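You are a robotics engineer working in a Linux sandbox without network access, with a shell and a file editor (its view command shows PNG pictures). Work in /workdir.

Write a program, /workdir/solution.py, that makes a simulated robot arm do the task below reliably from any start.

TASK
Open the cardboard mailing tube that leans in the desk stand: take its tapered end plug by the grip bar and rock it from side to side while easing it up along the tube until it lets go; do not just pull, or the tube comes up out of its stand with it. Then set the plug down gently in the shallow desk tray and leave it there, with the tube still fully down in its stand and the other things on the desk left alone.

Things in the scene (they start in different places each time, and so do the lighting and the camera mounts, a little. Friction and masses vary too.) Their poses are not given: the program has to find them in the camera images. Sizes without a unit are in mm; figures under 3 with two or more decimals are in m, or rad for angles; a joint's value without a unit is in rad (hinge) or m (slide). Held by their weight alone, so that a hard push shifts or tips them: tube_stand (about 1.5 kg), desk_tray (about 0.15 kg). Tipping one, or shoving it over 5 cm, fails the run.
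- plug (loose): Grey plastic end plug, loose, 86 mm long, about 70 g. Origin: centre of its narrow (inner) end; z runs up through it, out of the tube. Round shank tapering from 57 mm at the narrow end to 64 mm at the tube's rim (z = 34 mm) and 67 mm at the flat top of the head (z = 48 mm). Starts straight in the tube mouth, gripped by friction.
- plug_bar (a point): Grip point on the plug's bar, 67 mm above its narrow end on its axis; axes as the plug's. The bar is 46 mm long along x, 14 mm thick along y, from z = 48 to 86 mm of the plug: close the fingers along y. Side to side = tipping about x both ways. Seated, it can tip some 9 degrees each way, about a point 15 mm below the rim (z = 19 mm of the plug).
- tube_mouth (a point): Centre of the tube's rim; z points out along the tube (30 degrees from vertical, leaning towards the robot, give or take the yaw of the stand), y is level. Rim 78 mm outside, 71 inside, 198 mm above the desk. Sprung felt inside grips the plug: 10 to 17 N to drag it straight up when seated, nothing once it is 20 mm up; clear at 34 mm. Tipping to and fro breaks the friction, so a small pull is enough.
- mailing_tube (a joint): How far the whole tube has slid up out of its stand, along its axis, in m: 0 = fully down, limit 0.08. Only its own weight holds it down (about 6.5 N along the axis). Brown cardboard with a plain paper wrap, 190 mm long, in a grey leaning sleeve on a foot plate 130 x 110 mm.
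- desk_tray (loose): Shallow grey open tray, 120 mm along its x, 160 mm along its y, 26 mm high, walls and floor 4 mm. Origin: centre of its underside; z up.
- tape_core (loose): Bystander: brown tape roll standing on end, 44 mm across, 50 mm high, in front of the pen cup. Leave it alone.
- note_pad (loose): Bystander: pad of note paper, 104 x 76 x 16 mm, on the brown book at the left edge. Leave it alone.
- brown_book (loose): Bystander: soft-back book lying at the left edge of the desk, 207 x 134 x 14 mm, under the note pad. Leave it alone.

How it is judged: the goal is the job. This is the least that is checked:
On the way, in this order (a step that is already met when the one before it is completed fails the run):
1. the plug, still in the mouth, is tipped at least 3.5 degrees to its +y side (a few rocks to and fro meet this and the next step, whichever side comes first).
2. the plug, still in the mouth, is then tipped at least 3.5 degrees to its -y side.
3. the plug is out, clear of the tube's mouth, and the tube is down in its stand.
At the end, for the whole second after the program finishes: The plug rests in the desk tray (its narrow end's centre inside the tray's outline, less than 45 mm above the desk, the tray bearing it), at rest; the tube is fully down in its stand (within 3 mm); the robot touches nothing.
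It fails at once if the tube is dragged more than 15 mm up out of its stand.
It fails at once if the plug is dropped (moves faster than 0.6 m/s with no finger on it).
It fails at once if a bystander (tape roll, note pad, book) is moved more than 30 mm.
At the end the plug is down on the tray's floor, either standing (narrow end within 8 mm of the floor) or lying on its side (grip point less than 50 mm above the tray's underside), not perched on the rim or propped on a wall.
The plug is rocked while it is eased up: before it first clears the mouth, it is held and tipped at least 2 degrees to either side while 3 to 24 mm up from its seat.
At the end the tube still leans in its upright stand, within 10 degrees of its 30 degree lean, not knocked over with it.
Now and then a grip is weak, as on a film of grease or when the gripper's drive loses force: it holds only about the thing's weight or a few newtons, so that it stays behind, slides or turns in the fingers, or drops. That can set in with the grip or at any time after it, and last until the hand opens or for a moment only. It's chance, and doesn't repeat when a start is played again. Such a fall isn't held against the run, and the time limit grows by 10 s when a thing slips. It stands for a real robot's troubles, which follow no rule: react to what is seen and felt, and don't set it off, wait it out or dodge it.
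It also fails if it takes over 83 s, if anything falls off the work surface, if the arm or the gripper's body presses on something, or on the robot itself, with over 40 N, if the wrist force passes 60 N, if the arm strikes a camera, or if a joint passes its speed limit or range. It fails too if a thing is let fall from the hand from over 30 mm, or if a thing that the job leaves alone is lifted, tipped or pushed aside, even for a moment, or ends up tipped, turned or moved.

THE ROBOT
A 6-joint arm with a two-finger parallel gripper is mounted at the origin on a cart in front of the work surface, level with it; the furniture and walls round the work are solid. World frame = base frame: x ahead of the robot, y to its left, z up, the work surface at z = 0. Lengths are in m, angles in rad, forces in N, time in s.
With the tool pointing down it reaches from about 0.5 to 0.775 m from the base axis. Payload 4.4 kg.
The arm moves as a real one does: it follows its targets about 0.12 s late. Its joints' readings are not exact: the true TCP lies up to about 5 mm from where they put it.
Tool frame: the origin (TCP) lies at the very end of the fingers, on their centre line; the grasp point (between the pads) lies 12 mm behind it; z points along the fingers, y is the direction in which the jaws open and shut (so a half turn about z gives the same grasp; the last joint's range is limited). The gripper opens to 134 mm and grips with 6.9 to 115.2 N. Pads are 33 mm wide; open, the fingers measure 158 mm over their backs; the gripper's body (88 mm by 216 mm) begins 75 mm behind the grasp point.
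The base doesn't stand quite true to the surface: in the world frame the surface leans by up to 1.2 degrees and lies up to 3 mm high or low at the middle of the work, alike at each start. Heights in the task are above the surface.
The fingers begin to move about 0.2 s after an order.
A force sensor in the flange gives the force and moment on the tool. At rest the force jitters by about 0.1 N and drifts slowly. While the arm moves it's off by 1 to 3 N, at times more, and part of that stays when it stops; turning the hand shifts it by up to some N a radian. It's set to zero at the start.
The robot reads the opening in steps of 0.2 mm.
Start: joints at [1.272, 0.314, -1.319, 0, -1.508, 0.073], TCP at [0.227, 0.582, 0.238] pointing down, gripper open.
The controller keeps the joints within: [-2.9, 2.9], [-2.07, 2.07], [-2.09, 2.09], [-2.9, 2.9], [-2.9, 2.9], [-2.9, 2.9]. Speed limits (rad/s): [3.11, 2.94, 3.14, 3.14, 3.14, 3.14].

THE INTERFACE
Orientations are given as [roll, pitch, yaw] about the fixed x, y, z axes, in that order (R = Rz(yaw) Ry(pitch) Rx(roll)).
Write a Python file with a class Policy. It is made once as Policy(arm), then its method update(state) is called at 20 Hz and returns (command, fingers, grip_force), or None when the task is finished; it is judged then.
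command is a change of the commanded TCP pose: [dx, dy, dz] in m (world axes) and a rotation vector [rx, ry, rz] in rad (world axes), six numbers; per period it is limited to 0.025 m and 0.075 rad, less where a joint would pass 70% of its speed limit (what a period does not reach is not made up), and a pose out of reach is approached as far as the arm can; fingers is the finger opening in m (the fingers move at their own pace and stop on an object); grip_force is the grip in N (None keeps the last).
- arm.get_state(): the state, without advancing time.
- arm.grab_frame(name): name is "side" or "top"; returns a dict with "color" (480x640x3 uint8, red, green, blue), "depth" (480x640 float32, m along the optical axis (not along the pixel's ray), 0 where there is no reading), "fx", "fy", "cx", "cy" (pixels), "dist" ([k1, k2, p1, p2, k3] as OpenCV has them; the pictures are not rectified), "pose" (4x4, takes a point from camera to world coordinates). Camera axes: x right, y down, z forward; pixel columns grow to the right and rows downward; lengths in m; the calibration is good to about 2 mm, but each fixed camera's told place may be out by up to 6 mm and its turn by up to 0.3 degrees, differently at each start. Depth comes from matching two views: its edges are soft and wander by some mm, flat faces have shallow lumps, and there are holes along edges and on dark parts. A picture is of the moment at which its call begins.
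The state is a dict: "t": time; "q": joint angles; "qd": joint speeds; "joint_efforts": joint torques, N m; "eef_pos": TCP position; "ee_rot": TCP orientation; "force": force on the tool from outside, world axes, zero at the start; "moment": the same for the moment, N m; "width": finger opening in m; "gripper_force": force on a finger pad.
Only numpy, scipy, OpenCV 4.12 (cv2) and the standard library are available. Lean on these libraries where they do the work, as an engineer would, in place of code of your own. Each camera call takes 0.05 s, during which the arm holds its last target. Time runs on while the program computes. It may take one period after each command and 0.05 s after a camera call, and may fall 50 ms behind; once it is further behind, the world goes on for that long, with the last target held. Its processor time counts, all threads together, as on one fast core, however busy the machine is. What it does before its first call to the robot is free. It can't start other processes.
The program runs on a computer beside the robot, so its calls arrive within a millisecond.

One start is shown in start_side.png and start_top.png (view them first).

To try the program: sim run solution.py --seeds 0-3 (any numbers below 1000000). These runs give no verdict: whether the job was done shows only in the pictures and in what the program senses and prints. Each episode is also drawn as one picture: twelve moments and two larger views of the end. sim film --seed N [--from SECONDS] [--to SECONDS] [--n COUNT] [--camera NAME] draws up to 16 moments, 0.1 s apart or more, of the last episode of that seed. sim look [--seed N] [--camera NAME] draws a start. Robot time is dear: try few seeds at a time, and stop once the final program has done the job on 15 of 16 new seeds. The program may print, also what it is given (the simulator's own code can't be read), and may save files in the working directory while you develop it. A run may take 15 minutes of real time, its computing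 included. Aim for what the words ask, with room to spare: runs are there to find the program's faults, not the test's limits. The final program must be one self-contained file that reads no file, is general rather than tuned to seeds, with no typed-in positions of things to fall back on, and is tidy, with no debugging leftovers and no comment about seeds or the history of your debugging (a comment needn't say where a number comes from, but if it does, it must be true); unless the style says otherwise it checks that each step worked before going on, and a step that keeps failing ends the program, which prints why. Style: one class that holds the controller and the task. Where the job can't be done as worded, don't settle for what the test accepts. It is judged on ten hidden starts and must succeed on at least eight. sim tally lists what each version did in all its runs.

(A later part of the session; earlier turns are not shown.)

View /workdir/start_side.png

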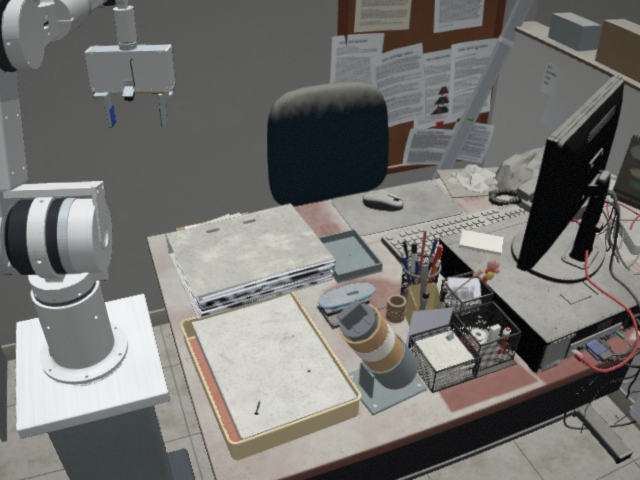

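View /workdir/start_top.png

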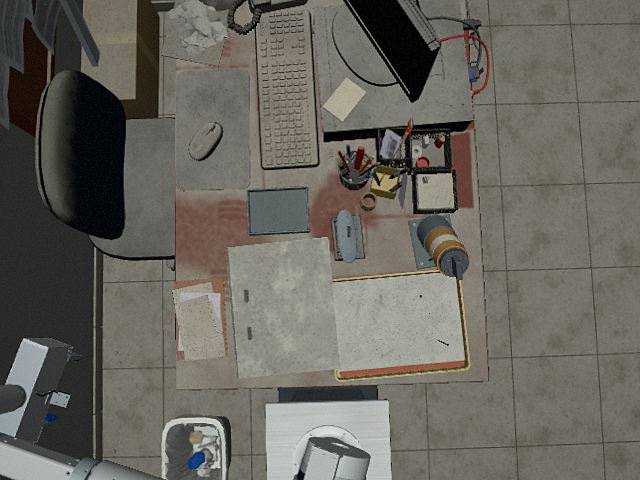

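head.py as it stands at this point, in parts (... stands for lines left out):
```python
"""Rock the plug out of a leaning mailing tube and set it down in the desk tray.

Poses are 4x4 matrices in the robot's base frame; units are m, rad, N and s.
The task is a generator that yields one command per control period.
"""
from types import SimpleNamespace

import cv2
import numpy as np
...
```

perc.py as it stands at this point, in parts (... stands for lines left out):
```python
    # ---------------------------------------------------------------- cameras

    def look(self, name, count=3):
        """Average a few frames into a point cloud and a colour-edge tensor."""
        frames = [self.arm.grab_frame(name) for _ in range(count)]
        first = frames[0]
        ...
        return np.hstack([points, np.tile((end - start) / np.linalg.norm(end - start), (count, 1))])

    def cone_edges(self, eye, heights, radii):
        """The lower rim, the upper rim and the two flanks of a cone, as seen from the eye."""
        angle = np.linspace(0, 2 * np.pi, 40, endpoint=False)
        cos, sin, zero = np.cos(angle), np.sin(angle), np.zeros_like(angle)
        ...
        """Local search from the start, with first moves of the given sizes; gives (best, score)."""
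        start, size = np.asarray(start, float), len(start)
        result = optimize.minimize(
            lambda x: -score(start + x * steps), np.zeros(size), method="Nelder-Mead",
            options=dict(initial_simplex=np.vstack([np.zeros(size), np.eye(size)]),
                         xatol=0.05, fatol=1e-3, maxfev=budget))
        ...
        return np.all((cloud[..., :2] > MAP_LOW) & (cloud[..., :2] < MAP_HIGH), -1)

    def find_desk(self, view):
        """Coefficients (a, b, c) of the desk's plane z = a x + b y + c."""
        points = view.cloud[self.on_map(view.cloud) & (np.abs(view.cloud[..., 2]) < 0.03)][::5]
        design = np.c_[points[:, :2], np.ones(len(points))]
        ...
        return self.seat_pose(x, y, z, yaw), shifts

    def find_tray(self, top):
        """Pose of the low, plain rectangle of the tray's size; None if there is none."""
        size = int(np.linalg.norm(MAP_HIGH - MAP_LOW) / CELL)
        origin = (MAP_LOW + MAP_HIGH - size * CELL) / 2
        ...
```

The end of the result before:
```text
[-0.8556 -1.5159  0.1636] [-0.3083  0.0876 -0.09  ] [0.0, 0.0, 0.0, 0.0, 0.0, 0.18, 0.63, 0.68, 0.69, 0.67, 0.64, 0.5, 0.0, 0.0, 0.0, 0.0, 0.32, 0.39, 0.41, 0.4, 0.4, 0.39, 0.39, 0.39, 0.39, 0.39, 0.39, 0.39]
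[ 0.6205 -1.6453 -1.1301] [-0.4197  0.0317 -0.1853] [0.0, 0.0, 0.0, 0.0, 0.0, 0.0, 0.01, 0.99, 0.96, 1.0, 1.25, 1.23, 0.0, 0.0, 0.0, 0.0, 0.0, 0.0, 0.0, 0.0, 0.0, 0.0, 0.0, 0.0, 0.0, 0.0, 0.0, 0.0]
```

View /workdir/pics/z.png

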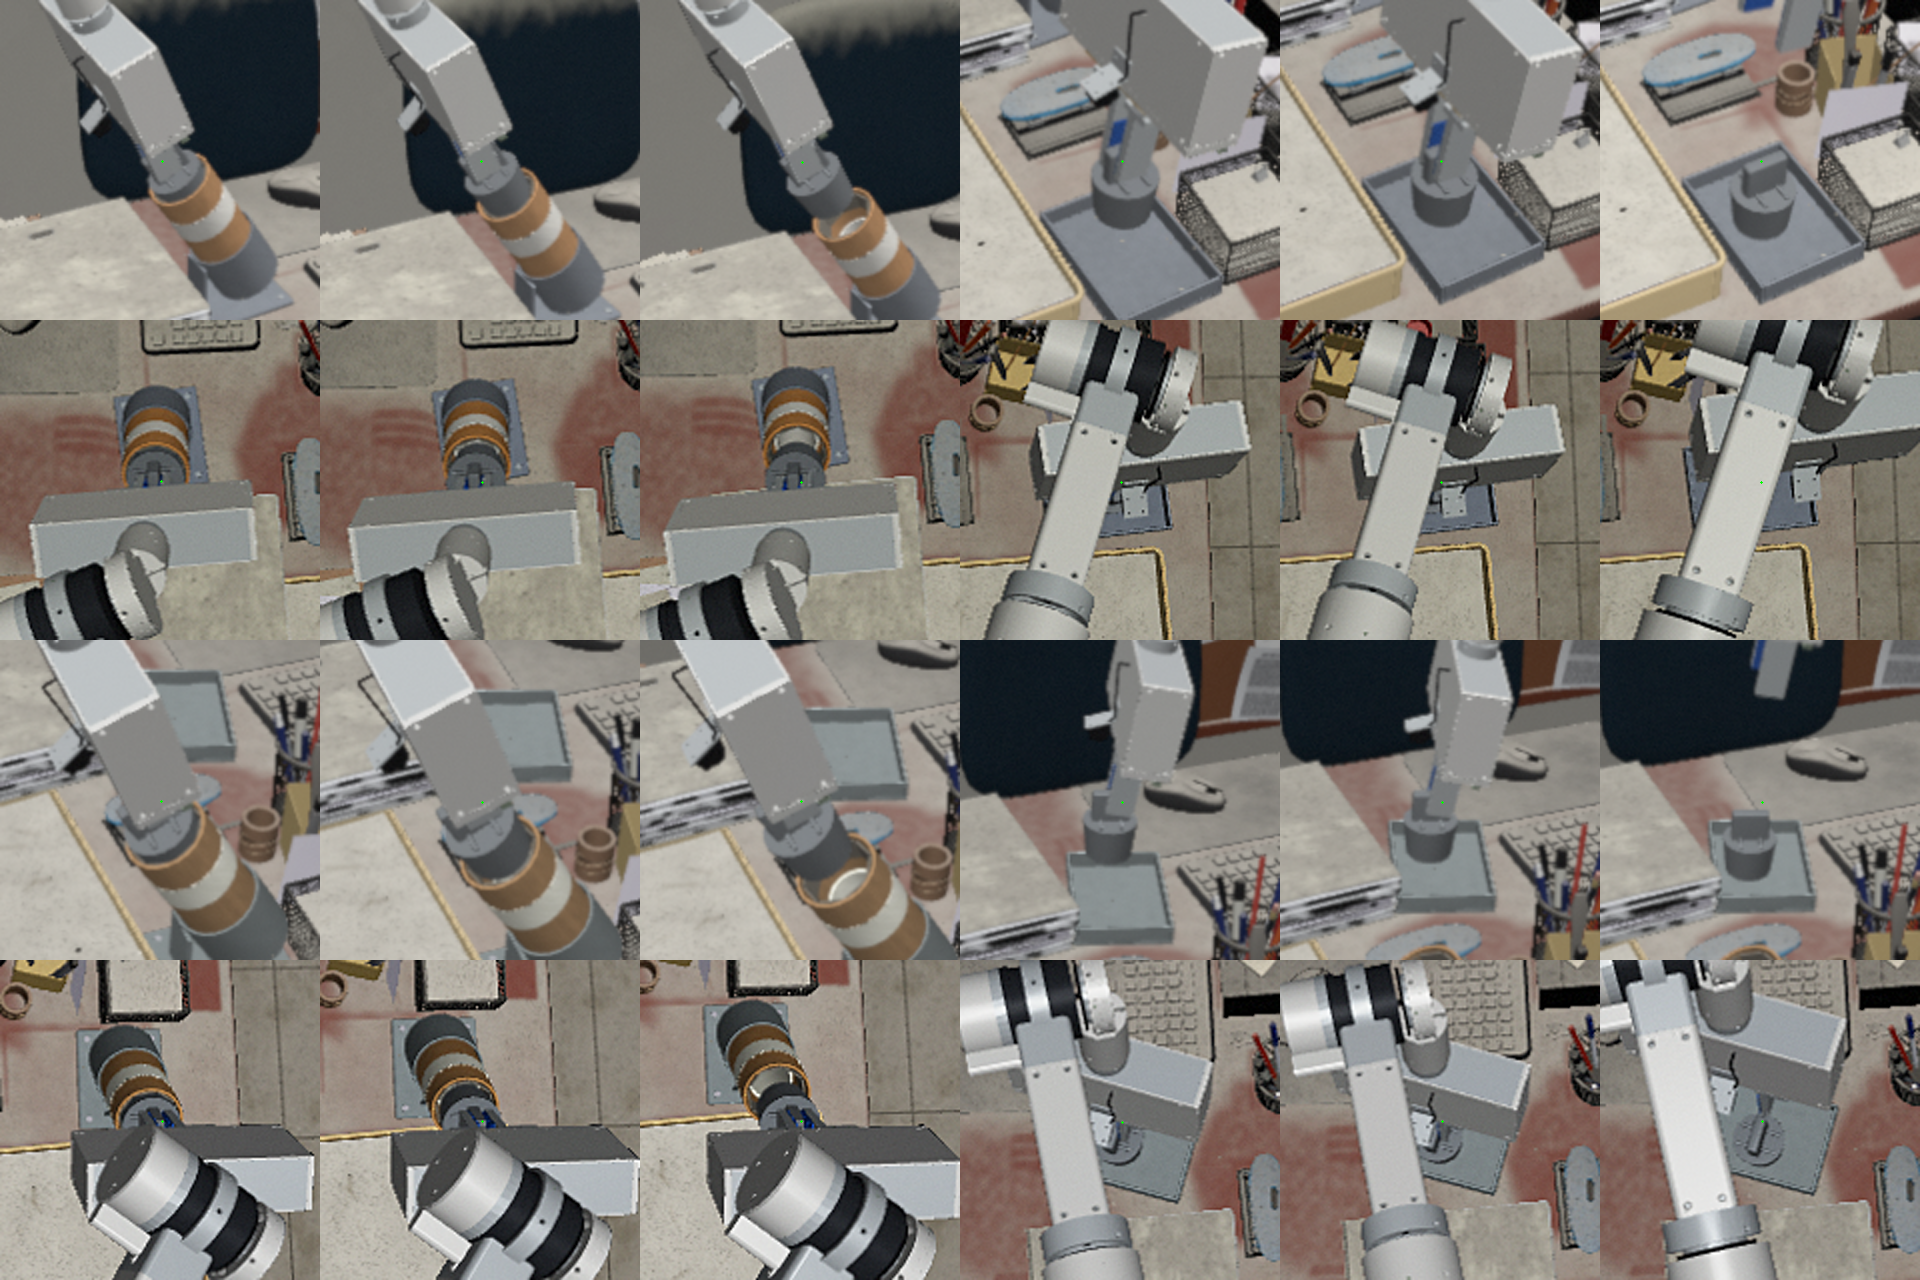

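```bash
cd /workdir; cat > solution.py <<'E'
"""Rock the plug out of a leaning mailing tube and set it down in the desk tray.

Poses are 4x4 matrices in the robot's base frame; units are m, rad, N and s.
The task is a generator that yields one command per control period. A step that
finds it has not worked raises RuntimeError; the arm then draws back, looks for
the plug and carries on from wherever it is.
"""
from itertools import product
from types import SimpleNamespace

import cv2
import numpy as np
from scipy import ndimage, optimize
from scipy.spatial.transform import Rotation

# The plug, in its own frame.
TIP_RADIUS, HEAD_RADIUS = 0.0285, 0.0335
PIVOT_Z, RIM_Z, HEAD_Z, PLUG_LENGTH = 0.019, 0.034, 0.048, 0.086
PLUG_MIDDLE = np.array([0.0, 0.0, PLUG_LENGTH / 2])
BAR_CENTRE, BAR_HALF = np.array([0.0, 0.0, 0.067]), np.array([0.023, 0.007, 0.019])
BAR_WIDTH = 2 * BAR_HALF[1]
LYING_TILT = np.arctan2(HEAD_Z, HEAD_RADIUS - TIP_RADIUS)  # of its axis from the vertical

# The tube and the tray.
TUBE_RADIUS, TUBE_LENGTH, TUBE_EXPOSED = 0.039, 0.19, 0.11
WRAP_BELOW_RIM = np.array([0.070, 0.033])  # the paper wrap's edges, measured in pictures
TUBE_LEAN, MOUTH_HEIGHT = np.radians(30), 0.198
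TRAY_HALF, TRAY_HEIGHT, TRAY_WALL = np.array([0.06, 0.08]), 0.026, 0.004

# The part of the surface that is searched, and the cell size of its plan view.
MAP_LOW, MAP_HIGH, CELL = np.array([0.2, -0.5]), np.array([0.85, 0.5]), 0.0025

# The robot.
PERIOD = 0.05
SHOULDER, WRIST = np.array([0.0, 0.0, 0.293]), np.array([0.0, 0.0, -0.363])  # base frame, tool frame
WRIST_REACH = (0.47, 0.85)
PAD_DEPTH = 0.012
TRAVEL_HEIGHT = 0.32  # of the TCP: a carried plug passes above the tube

# The way of working.
GRIP_PITCH = np.radians(8)  # the hand is more upright than the tube, to keep the elbow off its limit
LIGHT_GRIP, FIRM_GRIP = 10.0, 50.0
ROCK_ANGLE, STROKE_TIME, MAX_STROKES = np.radians(6), 1.3, 22
PULL, EASE_SPEED = 3.0, 0.0025
FREE_RISE, CLEAR_RISE = 0.024, 0.065
SLIP_LIMIT = 0.007
ATTEMPTS = 4


def pose(position=(0, 0, 0), rpy=(0, 0, 0)):
    matrix = np.eye(4)
    matrix[:3, :3] = Rotation.from_euler("xyz", rpy).as_matrix()
    matrix[:3, 3] = position
    return matrix


def turn_about(point, rotation_vector):
    matrix = np.eye(4)
    matrix[:3, :3] = Rotation.from_rotvec(rotation_vector).as_matrix()
    matrix[:3, 3] = point - matrix[:3, :3] @ point
    return matrix


def difference(start, end):
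    """The shift and the rotation vector, in world axes, from one pose to another."""
    return end[:3, 3] - start[:3, 3], Rotation.from_matrix(end[:3, :3] @ start[:3, :3].T).as_rotvec()


def to_world(frame, points):
    return points @ frame[:3, :3].T + frame[:3, 3]


def to_local(frame, points):
    return (points - frame[:3, 3]) @ frame[:3, :3]


class Policy:
    def __init__(self, arm):
        self.arm = arm
        self.state = self.hand = self.target = None
        self.opening, self.squeeze = 0.056, LIGHT_GRIP
        self.rays = {}
        self.camera_shift = {"top": np.zeros(3), "side": np.zeros(3)}
        self.desk = self.tray = self.obstacles = self.first_depth = None
        self.seat = None  # the plug's pose when it is fully in the tube
        self.seat_felt = False  # whether touch has corrected the seat's place
        self.held = None  # the plug's pose in the tool frame while it is gripped
        self.held_width = 0.0
        self.task = self.run()

    def update(self, state):
        self.state, self.hand = state, pose(state["eef_pos"], state["ee_rot"])
        return next(self.task, None)

    def report(self, message):
        print(f"{self.state['t']:.1f} s: {message}")

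    # --------------------------------------------------------------- the task

    def run(self):
        self.target = self.hand
        lookout = self.at_travel_height(self.hand)
        if not any(self.survey() for _ in range(ATTEMPTS)):
            return self.report("giving up: cannot find the tube and the tray")
        plug = self.seat
        for _ in range(ATTEMPTS):
            try:
                yield from self.open_tube(plug) if self.in_tube(plug) else self.pick_up(plug)
                yield from self.set_down()
            except RuntimeError as trouble:
                self.report(trouble)
                if self.held is not None:
                    return self.report("giving up: it is not safe to let go of the plug here")
            yield from self.move(self.target @ pose((0, 0, -0.05)), 0.08)
            yield from self.travel(lookout)
            top, side = self.look("top"), self.look("side")
            plug = yield from self.find_plug_at_rest(top, side)
            if plug is None:
                return self.report("giving up: the plug is nowhere to be seen at rest")
            if self.in_tray(plug):
                if self.tube_rise(side) > 0.003:
                    return self.report("the plug is in the tray, but the tube is not where it was")
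                return self.report("done: the plug is in the tray and the tube is down")
        return self.report(f"giving up: the plug is not in the tray after {ATTEMPTS} attempts")

    def open_tube(self, plug):
        """Take the bar and rock the plug out, gripping afresh if it slides in the fingers."""
        grip = pose(BAR_CENTRE + (0, 0, 0.003), (np.pi, GRIP_PITCH, 0)) @ pose((0, 0, PAD_DEPTH))
        self.opening = BAR_WIDTH + 0.042
        yield from self.travel(plug @ pose((0, 0, 0.06)) @ grip)
        yield from self.settle()
        for _ in range(ATTEMPTS):
            unloaded = yield from self.approach(plug @ grip)
            if not self.seat_felt:
                shift = yield from self.centre_fingers(BAR_WIDTH)
                self.seat, plug, self.seat_felt = pose(shift) @ self.seat, pose(shift) @ plug, True
                self.camera_shift = {name: old + shift for name, old in self.camera_shift.items()}
            yield from self.grasp(plug, BAR_WIDTH)
            if (yield from self.rock_free(unloaded)) and (yield from self.draw_out(unloaded)):
                return
            self.report("the plug has not come with the hand; gripping it again")
            plug = yield from self.leave_in_tube(unloaded)
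        raise RuntimeError("the plug does not come out of the tube")

    def rock_free(self, unloaded):
        """Rock the plug under a light pull until the felt has let go; False if it stays behind."""
        centred = np.linalg.inv(self.seat) @ self.target
        first_rise = self.rise_of(self.hand @ self.held)
        offset, force = np.zeros(3), np.zeros(3)
        angle, pull, speed = 0.0, 0.0, EASE_SPEED

        def stroke(end):
            nonlocal angle, offset, force
            start = angle
            for share in self.ramp(STROKE_TIME * np.sqrt(abs(end - start) / (2 * ROCK_ANGLE))):
                angle = start + share * (end - start)
                force += 0.3 * ((self.state["force"] - unloaded) @ self.seat[:3, :3] - force)
                # Give way across the tube, and rise only while the pull is less than wanted.
                offset += PERIOD * np.clip([0.0006, 0.0006, 0.001] * (force + (0, 0, pull)), -0.003, speed)
                # The pivot stays in the middle of the part of the plug that is still inside.
                pivot = np.array([*offset[:2], PIVOT_Z + (first_rise + offset[2]) / 2])
                yield from self.step(self.seat @ turn_about(pivot, (angle, 0, 0)) @ pose(offset) @ centred)

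        free = False
        for count in range(MAX_STROKES):
            yield from stroke(ROCK_ANGLE if count % 2 else -ROCK_ANGLE)
            side, expected = self.look("side", 1), self.hand @ self.held
            rise = self.rise_of(self.track_in_tube(side, expected))
            if self.rise_of(expected) - rise > SLIP_LIMIT:
                break
            free = count >= 2 and first_rise + offset[2] > FREE_RISE and rise > FREE_RISE - 0.003
            if free:
                break
            if self.tube_rise(side) > 0.004:
                pull, speed = PULL / 2, EASE_SPEED / 3
            elif count >= 1:
                pull, speed = PULL, EASE_SPEED
        yield from stroke(0.0)
        return free

    def draw_out(self, unloaded):
        """Draw the loosened plug out along the tube; False if it drags."""
        axis = self.seat[:3, 2]
        goal = pose(axis * (CLEAR_RISE - self.rise_of(self.hand @ self.held))) @ self.target
        return (yield from self.move(goal, 0.03, lambda: (unloaded - self.state["force"]) @ axis > 6))

    def leave_in_tube(self, unloaded):
        """Lower the plug until the felt bears it, let go, and return where it then is."""
        axis = self.seat[:3, 2]
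        excess = self.rise_of(self.track_in_tube(self.look("side"), self.hand @ self.held)) - 0.01
        if excess > 0:
            yield from self.move(pose(-excess * axis) @ self.target, 0.012,
                                 lambda: (self.state["force"] - unloaded) @ axis > 5)
        yield from self.release()
        return self.track_in_tube(self.look("side"), self.seat)

    def pick_up(self, plug):
        """Take a fallen plug across its shank or end to end, whichever leaves the hand more room."""
        axis = plug[:3, 2]
        heading = np.arctan2(axis[1], axis[0])
        options = []
        for quarter, roll, pitch in product(np.arange(0, 4, 0.25), (0, -0.3, 0.3), (0, -0.25, 0.25, -0.5, 0.5)):
            hand = pose(rpy=(np.pi + roll, pitch, heading + quarter * np.pi / 2))
            lengthwise = abs(hand[:3, 1] @ axis)
            if 0.15 < lengthwise < 0.98:
                continue
            width, height = (PLUG_LENGTH, PLUG_LENGTH / 2) if lengthwise > 0.5 else (2 * HEAD_RADIUS, 0.028)
            hand[:3, 3] = plug[:3, 3] + height * axis + 0.007 * hand[:3, 2]
            if self.reachable(hand) and self.reachable(self.at_travel_height(hand)):
                room = min(self.clearance(hand @ pose((0, 0, -back)), width + 0.024) for back in (0, 0.06))
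                if room > -0.002:
                    merit = min(room, 0.01) - 0.006 * (abs(roll) + abs(pitch)) - 0.002 * lengthwise
                    options.append((merit, width, hand))
        if not options:
            raise RuntimeError("the plug lies where the hand cannot get at it")
        _, width, hand = max(options, key=lambda option: option[0])
        self.opening = width + 0.024
        above = hand @ pose((0, 0, -0.075))
        yield from self.travel(above)
        yield from self.settle()
        yield from self.approach(hand)
        yield from self.grasp(plug, width)
        yield from self.move(above, 0.08)

    def set_down(self):
        """Carry the plug to the tray, lower it until the floor bears it, and let go."""
        yield from self.travel(pose((0, 0, 0.055)) @ self.plan_placement())
        yield from self.settle()
        self.held = np.linalg.inv(self.hand) @ self.track_in_hand(self.look("side", 2))
        goal = self.plan_placement()
        unloaded = yield from self.wait(0.15)

        def support():
            return self.state["force"][2] - unloaded[2]

        if (yield from self.move(pose((0, 0, 0.014)) @ goal, 0.035, lambda: support() > 5)):
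            rested = yield from self.wait(0.3)
            if rested[2] - unloaded[2] < 3:
                unloaded = rested
        while self.target[2, 3] > goal[2, 3] - 0.04:
            yield from self.step(pose((0, 0, -0.006 * PERIOD)) @ self.target)
            if support() > 2 and (yield from self.wait(0.2))[2] - unloaded[2] > 2.5:
                if self.hand[2, 3] > goal[2, 3] + 0.028:
                    raise RuntimeError("the plug has met something above the tray")
                return (yield from self.release())
        raise RuntimeError("the tray's floor cannot be felt")

    def plan_placement(self):
        """The hand pose that rests the plug in the middle of the tray, clear of its surroundings."""
        plug = self.hand @ self.held
        up = self.tray[:3, 2]
        righting = Rotation.align_vectors([up], [plug[:3, 2]])[0].as_rotvec()
        tilt = np.linalg.norm(righting)
        if tilt > np.radians(55):
            righting *= 1 - LYING_TILT / tilt
        outline = np.vstack(self.plug_edges(np.ones(3)))[:, :3]
        options = []
        for share, yaw in product((1, 0.7, 0.4), np.radians(np.arange(-180, 180, 15))):
            placed = turn_about(np.zeros(3), yaw * up) @ turn_about(np.zeros(3), share * righting) @ plug
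            middle = to_local(self.tray, to_world(placed, PLUG_MIDDLE))
            lowest = to_local(self.tray, to_world(placed, outline))[:, 2].min()
            placed[:3, 3] -= self.tray[:3, :3] @ (*middle[:2], lowest - TRAY_WALL)
            hand = placed @ np.linalg.inv(self.held)
            if self.reachable(hand) and self.reachable(self.at_travel_height(hand)):
                options.append((abs(yaw) + 8 * (1 - share) * np.linalg.norm(righting), hand, placed))
        options.sort(key=lambda option: option[0])
        for margin, (_, hand, placed) in product((0.018, 0.01, 0.003), options):
            if self.clearance(hand, self.held_width + 0.016, placed) > margin:
                return hand
        raise RuntimeError("there is no room for the hand over the tray")

    def rise_of(self, plug):
        return to_local(self.seat, plug[:3, 3])[2]

    def in_tube(self, plug):
        return np.linalg.norm(plug[:3, 3] - self.seat[:3, 3]) < RIM_Z + 0.01

    def in_tray(self, plug):
        tip, bar = to_local(self.tray, to_world(plug, np.array([np.zeros(3), BAR_CENTRE])))
        standing = plug[2, 2] > np.cos(np.radians(15)) and tip[2] < TRAY_WALL + 0.012
        lying = max(tip[2], bar[2]) < 0.048
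        return bool(np.all(np.abs([tip[:2], bar[:2]]) < TRAY_HALF)) and (standing or lying)

    # ---------------------------------------------------------- arm and fingers

    def step(self, goal):
        """Spend one period commanding the goal, and watch that a held plug is still there."""
        command = np.concatenate(difference(self.target, goal))
        self.target = goal
        yield command, self.opening, self.squeeze
        if self.held is not None and self.state["width"] < self.held_width / 2:
            self.held, self.opening = None, self.state["width"] + 0.02
            raise RuntimeError("the plug has slipped out of the fingers")

    def wait(self, seconds):
        """Hold still, and return the mean force."""
        forces = []
        for _ in range(round(seconds / PERIOD)):
            yield from self.step(self.target)
            forces.append(self.state["force"])
        return np.mean(forces, axis=0)

    @staticmethod
    def ramp(seconds):
        """A smooth rise to 1, with a value for each period."""
        return (1 - np.cos(np.linspace(0, np.pi, int(seconds / PERIOD) + 1)[1:])) / 2

    def move(self, goal, speed, blocked=lambda: False):
        """Move in a straight line at a mean speed; False if stopped by the blocked test."""
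        start = self.target
        shift, turn = difference(start, goal)
        for share in self.ramp(max(np.linalg.norm(shift) / speed, np.linalg.norm(turn) / 0.5, 0.4)):
            yield from self.step(pose(share * shift) @ turn_about(start[:3, 3], share * turn) @ start)
            if blocked():
                return False
        return True

    @staticmethod
    def at_travel_height(hand):
        return pose((0, 0, max(TRAVEL_HEIGHT - hand[2, 3], 0))) @ hand

    def travel(self, goal):
        """Rise, swing round the base (a straight line could pass too near it), and descend."""
        if self.target[2, 3] < TRAVEL_HEIGHT - 0.001:
            yield from self.move(self.at_travel_height(self.target), 0.08 if self.held is not None else 0.2)
        ends = self.target, self.at_travel_height(goal)
        first, last = (np.arctan2(end[1, 3], end[0, 3]) for end in ends)
        start = pose(rpy=(0, 0, -first)) @ ends[0]
        shift, turn = difference(start, pose(rpy=(0, 0, -last)) @ ends[1])
        seconds = max(abs(last - first) / 0.55, np.linalg.norm(shift) / 0.2, np.linalg.norm(turn) / 0.55,
                      (abs(last - first) + np.linalg.norm(turn)) / 0.9, 0.5)
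        for share in self.ramp(seconds):
            swing = pose(rpy=(0, 0, first + share * (last - first)))
            yield from self.step(swing @ pose(share * shift) @ turn_about(start[:3, 3], share * turn) @ start)
        yield from self.move(goal, 0.16)

    def settle(self):
        """Come to rest in free space, and make up any motion that the controller left out."""
        goal = self.target
        for _ in range(ATTEMPTS):
            yield from self.wait(0.3)
            for _ in range(10):
                if np.linalg.norm(difference(self.hand, goal)[0]) < 0.002:
                    return
                yield from self.wait(0.1)
            self.target = self.hand
            yield from self.move(goal, 0.05)
        raise RuntimeError("the arm does not reach its target")

    def approach(self, goal):
        """Bring the open fingers round the plug; return the force reading with nothing touched."""
        ahead = goal[:3, 2]
        unloaded = yield from self.wait(0.15)
        if not (yield from self.move(goal, 0.03, lambda: (unloaded - self.state["force"]) @ ahead > 6)):
            short = difference(self.hand, goal)[0] @ ahead
            yield from self.move(self.hand @ pose((0, 0, -0.005)), 0.03)
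            if short > 0.012:
                raise RuntimeError("a finger has met something on its way to the plug")
        yield from self.wait(0.3)
        if (unloaded - self.state["force"]) @ ahead > 3:
            yield from self.move(self.target @ pose((0, 0, -0.003)), 0.03)
            yield from self.wait(0.3)
        return (yield from self.wait(0.3))

    def centre_fingers(self, width):
        """Close slowly until one pad touches, then shift the hand to the middle; return the shift."""
        moment = self.state["moment"]
        while self.state["gripper_force"] < 0.3 and self.opening > width / 2:
            self.opening -= 0.014 * PERIOD
            yield from self.step(self.target)
        gap = max(self.state["width"] - width, 0)
        # A push on a pad along the tool's +y twists the flange about the tool's -x.
        side = -np.sign((self.state["moment"] - moment) @ self.hand[:3, 0])
        shift = side * gap / 2 * self.hand[:3, 1]
        self.opening = self.state["width"]
        yield from self.move(pose(shift) @ self.target, 0.015)
        return shift

    def grasp(self, plug, width):
        """Close gently, then firmly, and check that the fingers hold something of that width."""
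        while self.opening > width - 0.01:
            self.opening -= 0.03 * PERIOD
            yield from self.step(self.target)
        self.opening, self.squeeze = 0.0, FIRM_GRIP
        yield from self.wait(0.5)
        self.held_width = self.state["width"]
        if abs(self.held_width - width) > 0.3 * width:
            yield from self.release()
            raise RuntimeError("the fingers have missed the plug")
        self.held = np.linalg.inv(self.hand) @ plug

    def release(self):
        self.held, self.squeeze = None, LIGHT_GRIP
        yield from self.wait(0.2)
        width = self.state["width"]
        for share in self.ramp(0.5):
            self.opening = width + 0.016 * share
            yield from self.step(self.target)
        yield from self.wait(0.3)

    @staticmethod
    def reachable(hand):
        """Whether the wrist is within reach, with the last joint near the middle of its range."""
        reach = np.linalg.norm(to_world(hand, WRIST) - SHOULDER)
        return WRIST_REACH[0] < reach < WRIST_REACH[1] and hand[:2, 0] @ hand[:2, 3] > 0

    def clearance(self, hand, width, plug=None):
        """Distance from the hand, and the plug if given, to the things on the desk."""
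        near = self.obstacles[np.linalg.norm(self.obstacles - hand[:3, 3] + 0.08 * hand[:3, 2], axis=1) < 0.2]
        distances = self.hand_distance(to_local(hand, near), width)
        if plug is not None:
            distances = np.minimum(distances, self.plug_distance(to_local(plug, near)))
        return np.partition(distances, 3)[3] if len(near) > 3 else np.inf  # the nearest few may be noise

    # ---------------------------------------------------------------- perception

    def survey(self):
        """Find the desk, the tube, the tray and the things in the way; False if unsure."""
        top, side = self.look("top", 4), self.look("side", 4)
        self.desk = (self.find_desk(top) + self.find_desk(side)) / 2
        # The desk's middle is known to be nearer to z = 0 than the cameras can tell.
        self.desk[2] -= 0.7 * self.desk_height((MAP_LOW + MAP_HIGH) / 2)
        tube, tray = self.find_tube(top, side), self.find_tray(top)
        if tube is None or tray is None:
            return False
        self.seat, self.camera_shift = tube
        self.tray = pose(self.camera_shift["top"] * (1, 1, 0)) @ tray
        self.camera_shift["top"][2] = (self.desk - self.find_desk(top)) @ (*tray[:2, 3], 1)
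        self.first_depth = top.depth

        points = top.cloud[self.on_map(top.cloud)] + self.camera_shift["top"]
        points = points[(points[:, 2] - self.desk_height(points) > 0.018)
                        & (self.plug_distance(to_local(self.seat, points)) > 0.01)
                        & np.any(np.abs(to_local(self.tray, points)[:, :2]) > TRAY_HALF, axis=1)]
        rim = np.vstack(self.rectangle_edges(TRAY_HALF - TRAY_WALL, TRAY_HEIGHT))[:, :3]
        self.obstacles = np.vstack([points[::2], to_world(self.tray, rim)])
        return True

    @staticmethod
    def on_map(cloud):
        return np.all((cloud[..., :2] > MAP_LOW) & (cloud[..., :2] < MAP_HIGH), axis=-1)

    def find_desk(self, view):
        """Coefficients (a, b, c) of the desk's plane z = a x + b y + c."""
        points = view.cloud[self.on_map(view.cloud) & (np.abs(view.cloud[..., 2]) < 0.03)][::5]
        design = np.c_[points[:, :2], np.ones(len(points))]
        return optimize.least_squares(lambda plane: design @ plane - points[:, 2], np.zeros(3),
                                      loss="cauchy", f_scale=0.002).x

    def desk_height(self, points):
        return np.asarray(points)[..., :2] @ self.desk[:2] + self.desk[2]

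    def on_desk(self, x, y, yaw, height=0.0):
        """A pose parallel to the desk, at a height above it."""
        position = (x, y, self.desk_height((x, y)) + height)
        return pose(position, (self.desk[1], -self.desk[0], 0)) @ pose(rpy=(0, 0, yaw))

    def seat_pose(self, x, y, yaw, height=MOUTH_HEIGHT):
        """Pose of the seated plug when the tube's mouth is above (x, y)."""
        return self.on_desk(x, y, yaw, height) @ pose(rpy=(0, -TUBE_LEAN, 0)) @ pose((0, 0, -RIM_Z))

    def find_tube_roughly(self, top):
        """Mouth position and yaw (x, y, yaw) of the brown thing of the tube's height, from depth."""
        height = np.nan_to_num(top.cloud[..., 2] - self.desk_height(top.cloud))
        red, green, blue = np.moveaxis(top.colour, 2, 0)
        brown = (red > 1.35 * blue) & (green > 1.1 * blue) & (red > 1.08 * green)
        blobs = [blob for blob in self.blobs((height > MOUTH_HEIGHT - 0.025) & self.on_map(top.cloud), 300)
                 if abs(np.percentile(height[blob], 95) - MOUTH_HEIGHT - 0.035) < 0.03]
        if not blobs:
            return None
        centre = top.cloud[max(blobs, key=lambda blob: brown[blob].sum())].mean(axis=0)
        points = top.cloud[(np.linalg.norm(top.cloud - centre, axis=2) < 0.1) & (height > 0.12)][::2]

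        def misfit(mouth):
            local = to_local(self.seat_pose(*mouth), points)
            return np.minimum(self.plug_distance(local), self.tube_distance(local))

        fits = [optimize.least_squares(misfit, [*centre[:2], yaw, MOUTH_HEIGHT], loss="cauchy", f_scale=0.003,
                                       x_scale=[1, 1, 15, 1], max_nfev=30) for yaw in (-0.5, 0.0, 0.5)]
        return min(fits, key=lambda fit: fit.cost).x[:3]

    def find_tube(self, top, side):
        """The seated plug's pose, and the shifts that make both cameras agree on it; None if unsure."""
        rough = self.find_tube_roughly(top)
        if rough is None:
            return None

        def search(view, centre, reach, turns):
            def score(mouth):
                seat = self.seat_pose(*mouth)
                return self.outline_score(view, seat, lambda eye: self.plug_edges(eye) + self.tube_edges(eye),
                                          [(seat, self.plug_distance), (seat, self.tube_distance)])

            span = np.arange(-reach, reach + 0.001, 0.004)
            return self.maximise(score, centre + list(product(span, span, turns)), (0.002, 0.002, 0.04))

        from_top, top_score = search(top, rough, 0.008, (-0.12, 0, 0.12))
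        from_side, side_score = search(side, from_top, 0.028, (0,))
        if top_score < 0.35 or side_score < 0.3:
            return None
        mouth = np.average([from_top, from_side], axis=0, weights=[[1, 2, 6], [1, 1, 1]])
        seat, shifts = self.seat_pose(*mouth), {}
        for view, seen in ((top, from_top), (side, from_side)):
            shift = np.array([*(mouth - seen)[:2], 0])
            sight = seat[:3, 3] - view.pose[:3, 3]
            shifts[view.name] = shift - sight * (shift @ sight) / (sight @ sight)
        return seat, shifts

    def find_tray(self, top):
        """Pose of the low, plain rectangle of the tray's size; None if there is none."""
        size = int(np.linalg.norm(MAP_HIGH - MAP_LOW) / CELL)
        origin = (MAP_LOW + MAP_HIGH - size * CELL) / 2
        cells = origin + CELL * np.moveaxis(np.indices((size, size)), 0, 2)
        rim_level = np.dstack([cells, self.desk_height(cells) + TRAY_HEIGHT])
        pixels = self.project(top, rim_level).reshape(size, size, 2).astype(np.float32)
        raised = (np.abs(top.cloud[..., 2] - self.desk_height(top.cloud)) > TRAY_HEIGHT) | ~self.on_map(top.cloud)
        layers = np.dstack([np.log(top.colour + 20), raised]).astype(np.float32)
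        plan = cv2.remap(layers, pixels, None, cv2.INTER_LINEAR)
        rows, columns = np.round(TRAY_HALF / CELL).astype(int)
        best, tray = 0.35, None
        for degrees in range(-90, 90, 4):
            turn = cv2.getRotationMatrix2D((size / 2, size / 2), -degrees, 1)
            turned = cv2.warpAffine(plan, turn, (size, size), borderValue=(0, 0, 0, 1))
            slopes = (np.abs(cv2.Sobel(turned, cv2.CV_32F, *order)) for order in ((0, 1), (1, 0)))
            down, right = (np.minimum(cv2.transform(slope, np.array([[1.0, 1, 1, 0]])), 1) for slope in slopes)
            long, short = cv2.blur(down, (2 * columns, 3)), cv2.blur(right, (3, 2 * rows))
            weakest_wall = np.min([np.roll(long, rows - 1, 0), np.roll(long, 1 - rows, 0),
                                   np.roll(short, columns - 1, 1), np.roll(short, 1 - columns, 1)], axis=0)
            clutter = cv2.blur(0.5 * (down + right) + turned[..., 3], (2 * columns - 12, 2 * rows - 12))
            _, match, _, place = cv2.minMaxLoc(weakest_wall - clutter)
            if match > best:
                cell = (cv2.invertAffineTransform(turn) @ (*place, 1))[::-1]
                best, tray = match, self.on_desk(*(origin + CELL * cell), np.radians(degrees))
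        return tray

    def plug_score(self, view, plug):
        solids = [(plug, self.plug_distance), (self.seat, self.tube_distance), self.hand_solid()]
        return self.outline_score(view, plug, self.plug_edges, solids)

    def track_in_tube(self, view, expected):
        """The expected pose of the plug, slid along the tube to where the picture shows it."""
        slides = np.arange(-0.003, RIM_Z + 0.006, 0.001) - self.rise_of(expected)
        return max((pose(slide * self.seat[:3, 2]) @ expected for slide in slides),
                   key=lambda plug: self.plug_score(view, plug))

    def tube_rise(self, view):
        """How far the picture shows the tube to be up out of its stand."""
        def score(rise):
            tube = self.seat @ pose((0, 0, rise))
            return self.outline_score(view, tube, self.tube_edges, [(tube, self.tube_distance)])

        return max(np.arange(-0.003, 0.016, 0.0015), key=score)

    def track_in_hand(self, view):
        """Pose of the held plug, which may have slid or turned between the pads."""
        def moved(slip):
            turn = turn_about(np.array([0, 0, -PAD_DEPTH]), (0, slip[2], 0))
            return self.hand @ turn @ pose((slip[0], 0, slip[1])) @ self.held

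        def score(slip):
            return self.plug_score(view, moved(slip))

        steps = (0.002, 0.002, 0.04)
        small, small_score = self.maximise(lambda shift: score((*shift, 0)), [(0, 0)], steps[:2])
        grid = product((-0.006, 0, 0.006), np.arange(-0.008, 0.026, 0.004), np.arange(-0.7, 0.71, 0.1))
        large, large_score = self.maximise(score, list(grid), steps)
        if large_score > small_score + 0.05:
            self.report("the plug has shifted in the fingers")
            return moved(large)
        return moved((*small, 0))

    def new_points(self, top):
        """The points of the largest thing that was not in the first picture; None if there is none."""
        nearer = ndimage.binary_opening((self.first_depth - top.depth > 0.018) & self.on_map(top.cloud), iterations=2)
        blobs = self.blobs(nearer, 150)
        return top.cloud[max(blobs, key=np.sum)] if blobs else None

    def find_plug_at_rest(self, top, side):
        """Pose of the plug, in the tube or loose, once it has stopped rolling; None if unseen."""
        local = to_local(self.seat, top.cloud)
        if np.sum(self.cone_distance(local, (RIM_Z + 0.008, PLUG_LENGTH + RIM_Z), (0.03, 0.03)) < 0) > 200:
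            return self.track_in_tube(side, self.seat)
        for _ in range(8):
            before = self.new_points(top)
            yield from self.wait(0.3)
            top = self.look("top")
            points = self.new_points(top)
            if points is None and before is None:
                break
            if points is not None and before is not None:
                if np.linalg.norm((points.mean(axis=0) - before.mean(axis=0))[:2]) < 0.003:
                    return self.fit_loose_plug(points, top, self.look("side"))
        return None

    def fit_loose_plug(self, points, top, side):
        """Fit the plug to depth points, standing or lying, then to the edges in both pictures."""
        def placed(base, change):
            return pose(change[:3]) @ base @ turn_about(PLUG_MIDDLE, change[3:])

        def misfit(plug):
            return self.plug_distance(to_local(plug, points[::3]))

        def score(plug):
            depth_error = np.mean(np.minimum(np.abs(misfit(plug)), 0.015))
            return self.plug_score(top, plug) + self.plug_score(side, plug) - 30 * depth_error

        centre, summit = points.mean(axis=0)[:2], np.percentile(points[:, 2], 90)
        guesses = []
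        for tilt, heading in [(0, 0), *product([LYING_TILT], np.arange(8) * np.pi / 4)]:
            base = pose((*centre, summit - 0.03), (0, tilt, heading)) @ pose((0, 0, -0.03))
            for spin in np.arange(4) * np.pi / 4:
                spun = base @ pose(rpy=(0, 0, spin))
                shift = optimize.least_squares(lambda move: misfit(pose(move) @ spun), np.zeros(3),
                                               loss="soft_l1", f_scale=0.003, max_nfev=6).x
                guesses.append(pose(shift) @ spun)
        fits = []
        for guess in [max(guesses[:4], key=score), *sorted(guesses, key=score)[-3:]]:
            change, _ = self.maximise(lambda change: score(placed(guess, change)), [np.zeros(6)],
                                      (0.004, 0.004, 0.004, 0.15, 0.15, 0.3))
            fits.append(placed(guess, change))
        return max(fits, key=score)

    # ------------------------------------------------------------------- cameras

    def look(self, name, count=3):
        """Average a few frames into a point cloud and a colour-edge tensor."""
        frames = [self.arm.grab_frame(name) for _ in range(count)]
        first = frames[0]
        matrix = np.array([[first["fx"], 0, first["cx"]], [0, first["fy"], first["cy"]], [0, 0, 1]])
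        if name not in self.rays:
            rows, columns = np.indices(first["depth"].shape, dtype=np.float32)
            flat = cv2.undistortPoints(np.dstack([columns, rows]).reshape(-1, 1, 2), matrix, first["dist"])
            self.rays[name] = np.dstack([flat.reshape(*rows.shape, 2), np.ones_like(rows)])
        colour = sum(frame["color"].astype(np.float32) for frame in frames) / count
        readings = sum(frame["depth"] > 0 for frame in frames)
        depth = sum(frame["depth"] for frame in frames) / np.where(readings > count / 2, readings, np.nan)
        shade = np.log(cv2.GaussianBlur(colour, (0, 0), 0.7) + 20)
        du, dv = (cv2.Sobel(shade, cv2.CV_32F, *order, scale=1 / 8) for order in ((1, 0), (0, 1)))
        camera = pose(self.camera_shift[name]) @ first["pose"]
        return SimpleNamespace(
            name=name, matrix=matrix, dist=first["dist"], pose=camera, colour=colour, depth=depth,
            cloud=to_world(camera, self.rays[name] * depth[..., None]),
            tensor=[cv2.transform(part, np.ones((1, 3))) for part in (du * du, du * dv, dv * dv)])

    @staticmethod
    def project(view, points):
        local = to_local(view.pose, points).reshape(-1, 1, 3)
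        return cv2.projectPoints(local, np.zeros(3), np.zeros(3), view.matrix, view.dist)[0][:, 0]

    def outline_score(self, view, frame, edges, solids):
        """How well the picture's edges follow a model's, from 0 to 1.

        The model stands at the frame; edges(eye) gives its edge samples. Samples hidden
        by the solids, which are (pose, distance function) pairs, are left out.
        """
        eye = view.pose[:3, 3]
        samples = np.vstack(edges(to_local(frame, eye)))
        points, tangents = to_world(frame, samples[:, :3]), samples[:, 3:] @ frame[:3, :3].T
        sight = (eye - frame[:3, 3]) / np.linalg.norm(eye - frame[:3, 3])
        towards_eye = 0.003 * 1.5 ** np.arange(11)[:, None] * sight
        for place, distance in solids:
            if np.linalg.norm(place[:3, 3] - frame[:3, 3]) < 0.25:
                seen = distance(to_local(place, points[:, None] + towards_eye)).min(axis=1) > -0.0005
                points, tangents = points[seen], tangents[seen]
        if len(points) < 10:
            return 0.0
        pixels, ahead = np.split(self.project(view, np.vstack([points, points + 1e-3 * tangents])), 2)
        tu, tv = ((ahead - pixels) / (np.linalg.norm(ahead - pixels, axis=1, keepdims=True) + 1e-9)).T
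        uu, uv, vv = (ndimage.map_coordinates(part, pixels.T[::-1], order=1) for part in view.tensor)
        across = np.sqrt(np.maximum(uu * tv * tv - 2 * uv * tu * tv + vv * tu * tu, 0))
        along = np.sqrt(np.maximum(uu + vv - across ** 2, 0))
        return float(np.mean(across / (across + along + 0.12)))

    @staticmethod
    def maximise(score, starts, steps):
        """Climb from the best few starts, with first moves of the given sizes; gives (best, score)."""
        size = len(steps)
        options = dict(initial_simplex=np.vstack([np.zeros(size), np.eye(size)]), xatol=0.05, fatol=1e-3, maxfev=200)
        results = []
        for start in sorted(np.asarray(starts, float), key=score)[-3:]:
            fit = optimize.minimize(lambda x: -score(start + x * steps), np.zeros(size),
                                    method="Nelder-Mead", options=options)
            results.append((start + fit.x * steps, -fit.fun))
        return max(results, key=lambda result: result[1])

    @staticmethod
    def blobs(mask, least):
        """Masks of the connected regions with more than the least number of pixels."""
        labels, _ = ndimage.label(mask)
        return [labels == label for label in 1 + np.flatnonzero(np.bincount(labels.ravel())[1:] > least)]

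    # ------------------------------------- shapes: signed distances and edge samples

    @staticmethod
    def box_distance(points, centre, half):
        excess = np.abs(points - centre) - half
        return np.linalg.norm(np.maximum(excess, 0), axis=-1) + np.minimum(excess.max(axis=-1), 0)

    @staticmethod
    def cone_distance(points, heights, radii):
        z = points[..., 2]
        radial = np.hypot(points[..., 0], points[..., 1]) - np.interp(z, heights, radii)
        axial = np.maximum(heights[0] - z, z - heights[1])
        return np.hypot(np.maximum(radial, 0), np.maximum(axial, 0)) + np.minimum(np.maximum(radial, axial), 0)

    def plug_distance(self, points):
        return np.minimum(self.cone_distance(points, (0, HEAD_Z), (TIP_RADIUS, HEAD_RADIUS)),
                          self.box_distance(points, BAR_CENTRE, BAR_HALF))

    def tube_distance(self, points):
        """For points in the frame of the seated plug."""
        return self.cone_distance(points, (RIM_Z - TUBE_LENGTH, RIM_Z), (TUBE_RADIUS, TUBE_RADIUS))

    def hand_distance(self, points, width):
        """For points in the tool frame: the fingers, the gripper's body and the bracket on its side."""
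        mirrored = np.stack([points[..., 0], np.abs(points[..., 1]), points[..., 2]], axis=-1)
        boxes = (((0, width / 2 + 0.006, -0.044), (0.0165, 0.006, 0.044)),
                 ((0, 0, -0.142), (0.044, 0.108, 0.055)),
                 ((-0.065, 0, -0.135), (0.025, 0.02, 0.025)))
        return np.min([self.box_distance(mirrored, *box) for box in boxes], axis=0)

    def hand_solid(self):
        return self.hand, lambda points: self.hand_distance(points, self.state["width"])

    @staticmethod
    def line_edge(start, end):
        """Edge samples about 4 mm apart, as rows of point and tangent."""
        run = np.subtract(end, start)
        length = np.linalg.norm(run)
        count = int(length / 0.004)
        points = start + (np.arange(count)[:, None] + 0.5) / count * run
        return np.hstack([points, np.broadcast_to(run / length, points.shape)])

    def rectangle_edges(self, half, z):
        corners = half * np.array([[1, 1], [1, -1], [-1, -1], [-1, 1]])
        return [self.line_edge((*a, z), (*b, z)) for a, b in zip(corners, np.roll(corners, 1, axis=0))]

    def cone_edges(self, eye, heights, radii):
        """The lower rim, the upper rim and the two flanks of a cone, as seen from the eye."""
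        angle = np.arange(40) * np.pi / 20
        cos, sin, zero = np.cos(angle), np.sin(angle), np.zeros_like(angle)
        rims = [np.stack([r * cos, r * sin, z + zero, -sin, cos, zero], axis=1) for z, r in zip(heights, radii)]
        flank = np.array([-eye[1], eye[0]]) / np.hypot(eye[0], eye[1])
        return rims + [self.line_edge((*(side * radii[0]), heights[0]), (*(side * radii[1]), heights[1]))
                       for side in (flank, -flank)]

    def plug_edges(self, eye):
        uprights = [self.line_edge((x, y, HEAD_Z), (x, y, PLUG_LENGTH))
                    for x, y in BAR_HALF[:2] * list(product((-1, 1), repeat=2))]
        return (self.cone_edges(eye, (0, HEAD_Z), (TIP_RADIUS, HEAD_RADIUS))
                + self.rectangle_edges(BAR_HALF[:2], PLUG_LENGTH) + uprights)

    def tube_edges(self, eye):
        radii = (TUBE_RADIUS, TUBE_RADIUS)
        return (self.cone_edges(eye, (RIM_Z - TUBE_EXPOSED, RIM_Z), radii)[1:]
                + self.cone_edges(eye, RIM_Z - WRAP_BELOW_RIM, radii)[:2])
E
cat > dbg.py <<'E'

import pickle
np.set_printoptions(precision=1,suppress=True,linewidth=200)
Base=Policy
class Rec:
    def __init__(s,a): s.a=a; s.last={'top':[],'side':[]}
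    def grab_frame(s,n):
        f=s.a.grab_frame(n); s.last[n]=s.last[n][-3:]+[f]; return f
class Policy(Base):
    def __init__(s,arm):
        super().__init__(Rec(arm)); s.L=[];s.tag='';s.V=[];s.tr=[];s.tu=[]
        for n,t in dict(approach='in',centre_fingers='close',grasp='grip',rock_free='rock',draw_out='out',set_down='carry',release='rel').items():
            def w(*a,f=getattr(s,n),t=t):
                s.tag=t; r=yield from f(*a)
                if t=='close':print('centre',r*1e3)
                if t=='rock':
                    F=(np.array([l[1]['force'] for l in s.L if l[0]=='rock'])-a[0])@s.seat[:3,:3]
                    print('rock t=%.1f'%s.state['t'],r,'exp/seen',' '.join(s.tr),'tube',np.array(s.tu),'F',F.min(0),F.max(0));s.tr=[];s.tu=[]
                if t=='rel':s.tag='back'
                return r
            setattr(s,n,w)
    def keep(s,k,**kw): s.V.append((k,dict(s.arm.last),{a:getattr(s,a) for a in 'state hand held held_width seat tray desk camera_shift first_depth obstacles'.split()},kw))
    def survey(s):
        r=super().survey(); s.name='%d_%d'%tuple(s.seat[:2,3]*1e3); print('log',s.name,'tray',s.tray[:3,3]*1e3); s.keep('survey'); return r
    def track_in_tube(s,v,e):
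        r=super().track_in_tube(v,e); s.tr.append('%.0f/%.0f'%(s.rise_of(e)*1e3,s.rise_of(r)*1e3)); s.keep('tube',e=e,r=r); return r
    def tube_rise(s,v):
        r=super().tube_rise(v); s.tu.append(r*1e3); return r
    def track_in_hand(s,v):
        r=super().track_in_hand(v); d=difference(s.hand@s.held,r); print('inhand',d[0]*1e3,np.degrees(d[1]),'%.2f'%s.plug_score(v,r)); s.keep('hand',r=r); return r
    def plan_placement(s):
        s.goal=super().plan_placement(); return s.goal
    def release(s):
        if hasattr(s,'goal'): print('release t=%.1f dz %.1f F %.1f'%(s.state['t'],1e3*(s.hand-s.goal)[2,3],s.state['force'][2]-s.L[-20][1]['force'][2]))
        yield from super().release()
    def fit_loose_plug(s,*a):
        r=super().fit_loose_plug(*a); print('loose in tray frame',to_local(s.tray,r[:3,3])*1e3,'tilt %.0f'%np.degrees(np.arccos(r[2,2]))); s.keep('loose',r=r); return r
    def update(s,st):
        r=super().update(st); s.L.append((s.tag,st,s.target,s.held is not None))
        if r is None:
            g=[(round(l[1]['t'],1),round(l[1]['gripper_force'],1)) for l in s.L if l[3] and l[1]['gripper_force']<40]
            print('end tube',s.tu,'lowgrip',g[:1],g[-1:],min([x[1] for x in g],default=None))
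            pickle.dump((s.L,s.V,s.seat,0,0),open('/workdir/logs/%s.pkl'%s.name,'wb'))
        return r
E
mkdir -p logs; cat solution.py dbg.py > d.py; sim run d.py --seeds 1,11,20,22
```

```text
seed 1: stopped at 47.97 s: the program stopped with an error, or used up its computing time (47.97 s, 2.17 s of it while the program computed)
  peaks (forces smoothed over 0.04 s; joint_speed as a share of its limit): {'wrist_N': 12.54, 'joint_speed': 0.26}
  printed:
    Traceback (most recent call last):
      File "/workdir/d.py", line 799, in update
        pickle.dump((s.L,s.V,s.seat,0,0),open('/workdir/logs/%s.pkl'%s.name,'wb'))
        ~~~~~~~~~~~^^^^^^^^^^^^^^^^^^^^^^^^^^^^^^^^^^^^^^^^^^^^^^^^^^^^^^^^^^^^^^^
    OSError: [Errno 27] File too large
    log 592_124 tray [ 551.6 -274.1   -4.9]
    centre [ 0.1 -2.3 -0. ]
    rock t=31.6 True exp/seen 1/0 2/2 4/3 5/5 7/8 9/9 11/11 14/14 16/16 18/19 20/20 23/24 25/24 tube [ 0.  -3.   0.   0.  -1.5  1.5 -1.5  0.   0.  -1.5  0.   0. ] F [-5.4 -2.4 -8.6] [ 8.5  4.5 11.6]
    inhand [-2.8 -0.2  1.3] [0. 0. 0.] 0.49
    release t=41.0 dz 3.4 F 7.9
    loose in tray frame [2.1 3.  4.5] tilt 3
    47.7 s: done: the plug is in the tray and the tube is down
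    end tube [np.float64(1.5000000000000004)] lowgrip [] [] None
seed 11: ran (45.99 s, 2.89 s of it while the program computed)
  peaks (forces smoothed over 0.04 s; joint_speed as a share of its limit): {'wrist_N': 8.83, 'joint_speed': 0.27}
  printed:
    log 599_149 tray [ 550.  -252.    -3.5]
    centre [0.2 0.9 0. ]
    rock t=27.4 True exp/seen 0/1 1/2 4/4 6/7 9/9 12/13 14/14 18/18 20/20 23/24 25/25 tube [0.  0.  0.  0.  1.5 0.  0.  0.  0.  0. ] F [-4.5 -3.  -6.8] [3.4 2.8 3.6]
    inhand [-1.4  0.3  0.9] [0. 0. 0.] 0.50
    release t=37.0 dz 3.1 F 7.2
    loose in tray frame [-0.6  1.8  4.6] tilt 1
    43.6 s: done: the plug is in the tray and the tube is down
    end tube [np.float64(0.0)] lowgrip [] [] None
seed 20: stopped at 83.00 s: out of time (83.0 s, 1.57 s of it while the program computed)
  peaks (forces smoothed over 0.04 s; joint_speed as a share of its limit): {'wrist_N': 8.66, 'joint_speed': 0.3}
  printed:
    log 507_-306 tray [648.2 154.2   0.7]
    centre [-0.1  5.1  0.1]
    rock t=26.2 False exp/seen 1/29 1/1 4/29 7/6 10/30 12/12 15/30 17/-3 tube [0. 0. 0. 0. 0. 0. 0.] F [-4.2 -2.8 -5.1] [3.7 2.8 2.9]
    26.2 s: the plug has not come with the hand; gripping it again
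    rock t=32.8 False exp/seen 20/32 0/21 22/8 tube [] F [-3.8 -3.1 -4.7] [4.1 3.  5.8]
    32.8 s: the plug has not come with the hand; gripping it again
    rock t=39.0 False exp/seen 23/32 0/32 33/6 tube [] F [-4.2 -3.  -4.2] [3.7 3.1 6.2]
    39.0 s: the plug has not come with the hand; gripping it again
    rock t=49.4 False exp/seen 34/32 0/11 12/32 13/13 16/15 19/-3 tube [1.5 1.5 1.5] F [-4.3 -3.7 -5.2] [3.7 3.2 6. ]
    49.4 s: the plug has not come with the hand; gripping it again
    51.5 s: the plug does not come out of the tube
    rock t=74.2 False exp/seen 22/32 0/21 0/7 7/32 7/7 10/33 13/13 16/30 18/-3 tube [1.5 0.  1.5 3.  1.5] F [-4.8 -3.5 -6.2] [5.3 3.4 7. ]
    74.2 s: the plug has not come with the hand; gripping it again
    rock t=81.0 False exp/seen 21/33 0/20 21/10 tube [] F [-4.5 -3.8 -5.3] [5.6 3.1 7.9]
    81.0 s: the plug has not come with the hand; gripping it again
seed 22: stopped at 61.43 s: the program stopped with an error, or used up its computing time (61.43 s, 2.23 s of it while the program computed)
  peaks (forces smoothed over 0.04 s; joint_speed as a share of its limit): {'wrist_N': 7.42, 'joint_speed': 0.31}
  printed:
    Traceback (most recent call last):
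      File "/workdir/d.py", line 799, in update
        pickle.dump((s.L,s.V,s.seat,0,0),open('/workdir/logs/%s.pkl'%s.name,'wb'))
        ~~~~~~~~~~~^^^^^^^^^^^^^^^^^^^^^^^^^^^^^^^^^^^^^^^^^^^^^^^^^^^^^^^^^^^^^^^
    OSError: [Errno 27] File too large
    log 500_-262 tray [646.3 117.5   2.6]
    centre [-0.1  0.5  0. ]
    rock t=19.5 False exp/seen 2/5 2/3 4/7 7/-3 tube [3.  0.  1.5] F [-4.1 -3.  -5.9] [4.2 2.6 4.5]
    19.5 s: the plug has not come with the hand; gripping it again
    rock t=26.8 False exp/seen 9/13 0/11 12/12 14/-2 tube [1.5] F [-4.5 -3.1 -5.7] [4.3 2.9 5.3]
    26.8 s: the plug has not come with the hand; gripping it again
    rock t=34.2 False exp/seen 15/15 0/11 12/12 13/-2 tube [3.] F [-5.4 -2.7 -6.1] [4.3 3.6 5.5]
    34.2 s: the plug has not come with the hand; gripping it again
    rock t=45.7 True exp/seen 14/14 0/15 16/11 17/34 20/15 22/34 25/21 tube [1.5 1.5 1.5 1.5] F [-5.8 -3.2 -6.2] [3.9 3.1 5.5]
    inhand [ 1.   0.2 -5.6] [0. 0. 0.] 0.50
    release t=55.7 dz 0.3 F 6.5
    loose in tray frame [2.7 1.7 3.6] tilt 3
    61.1 s: done: the plug is in the tray and the tube is down
    end tube [np.float64(1.5000000000000004)] lowgrip [(39.2, 21.1)] [(39.7, 7.2)] 7.2
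seed 1 drawn, picture: /workdir/pics/film_23_1.png
seed 11 drawn, picture: /workdir/pics/film_23_11.png
seed 20 drawn, picture: /workdir/pics/film_23_20.png
seed 22 drawn, picture: /workdir/pics/film_23_22.png
4 run
```

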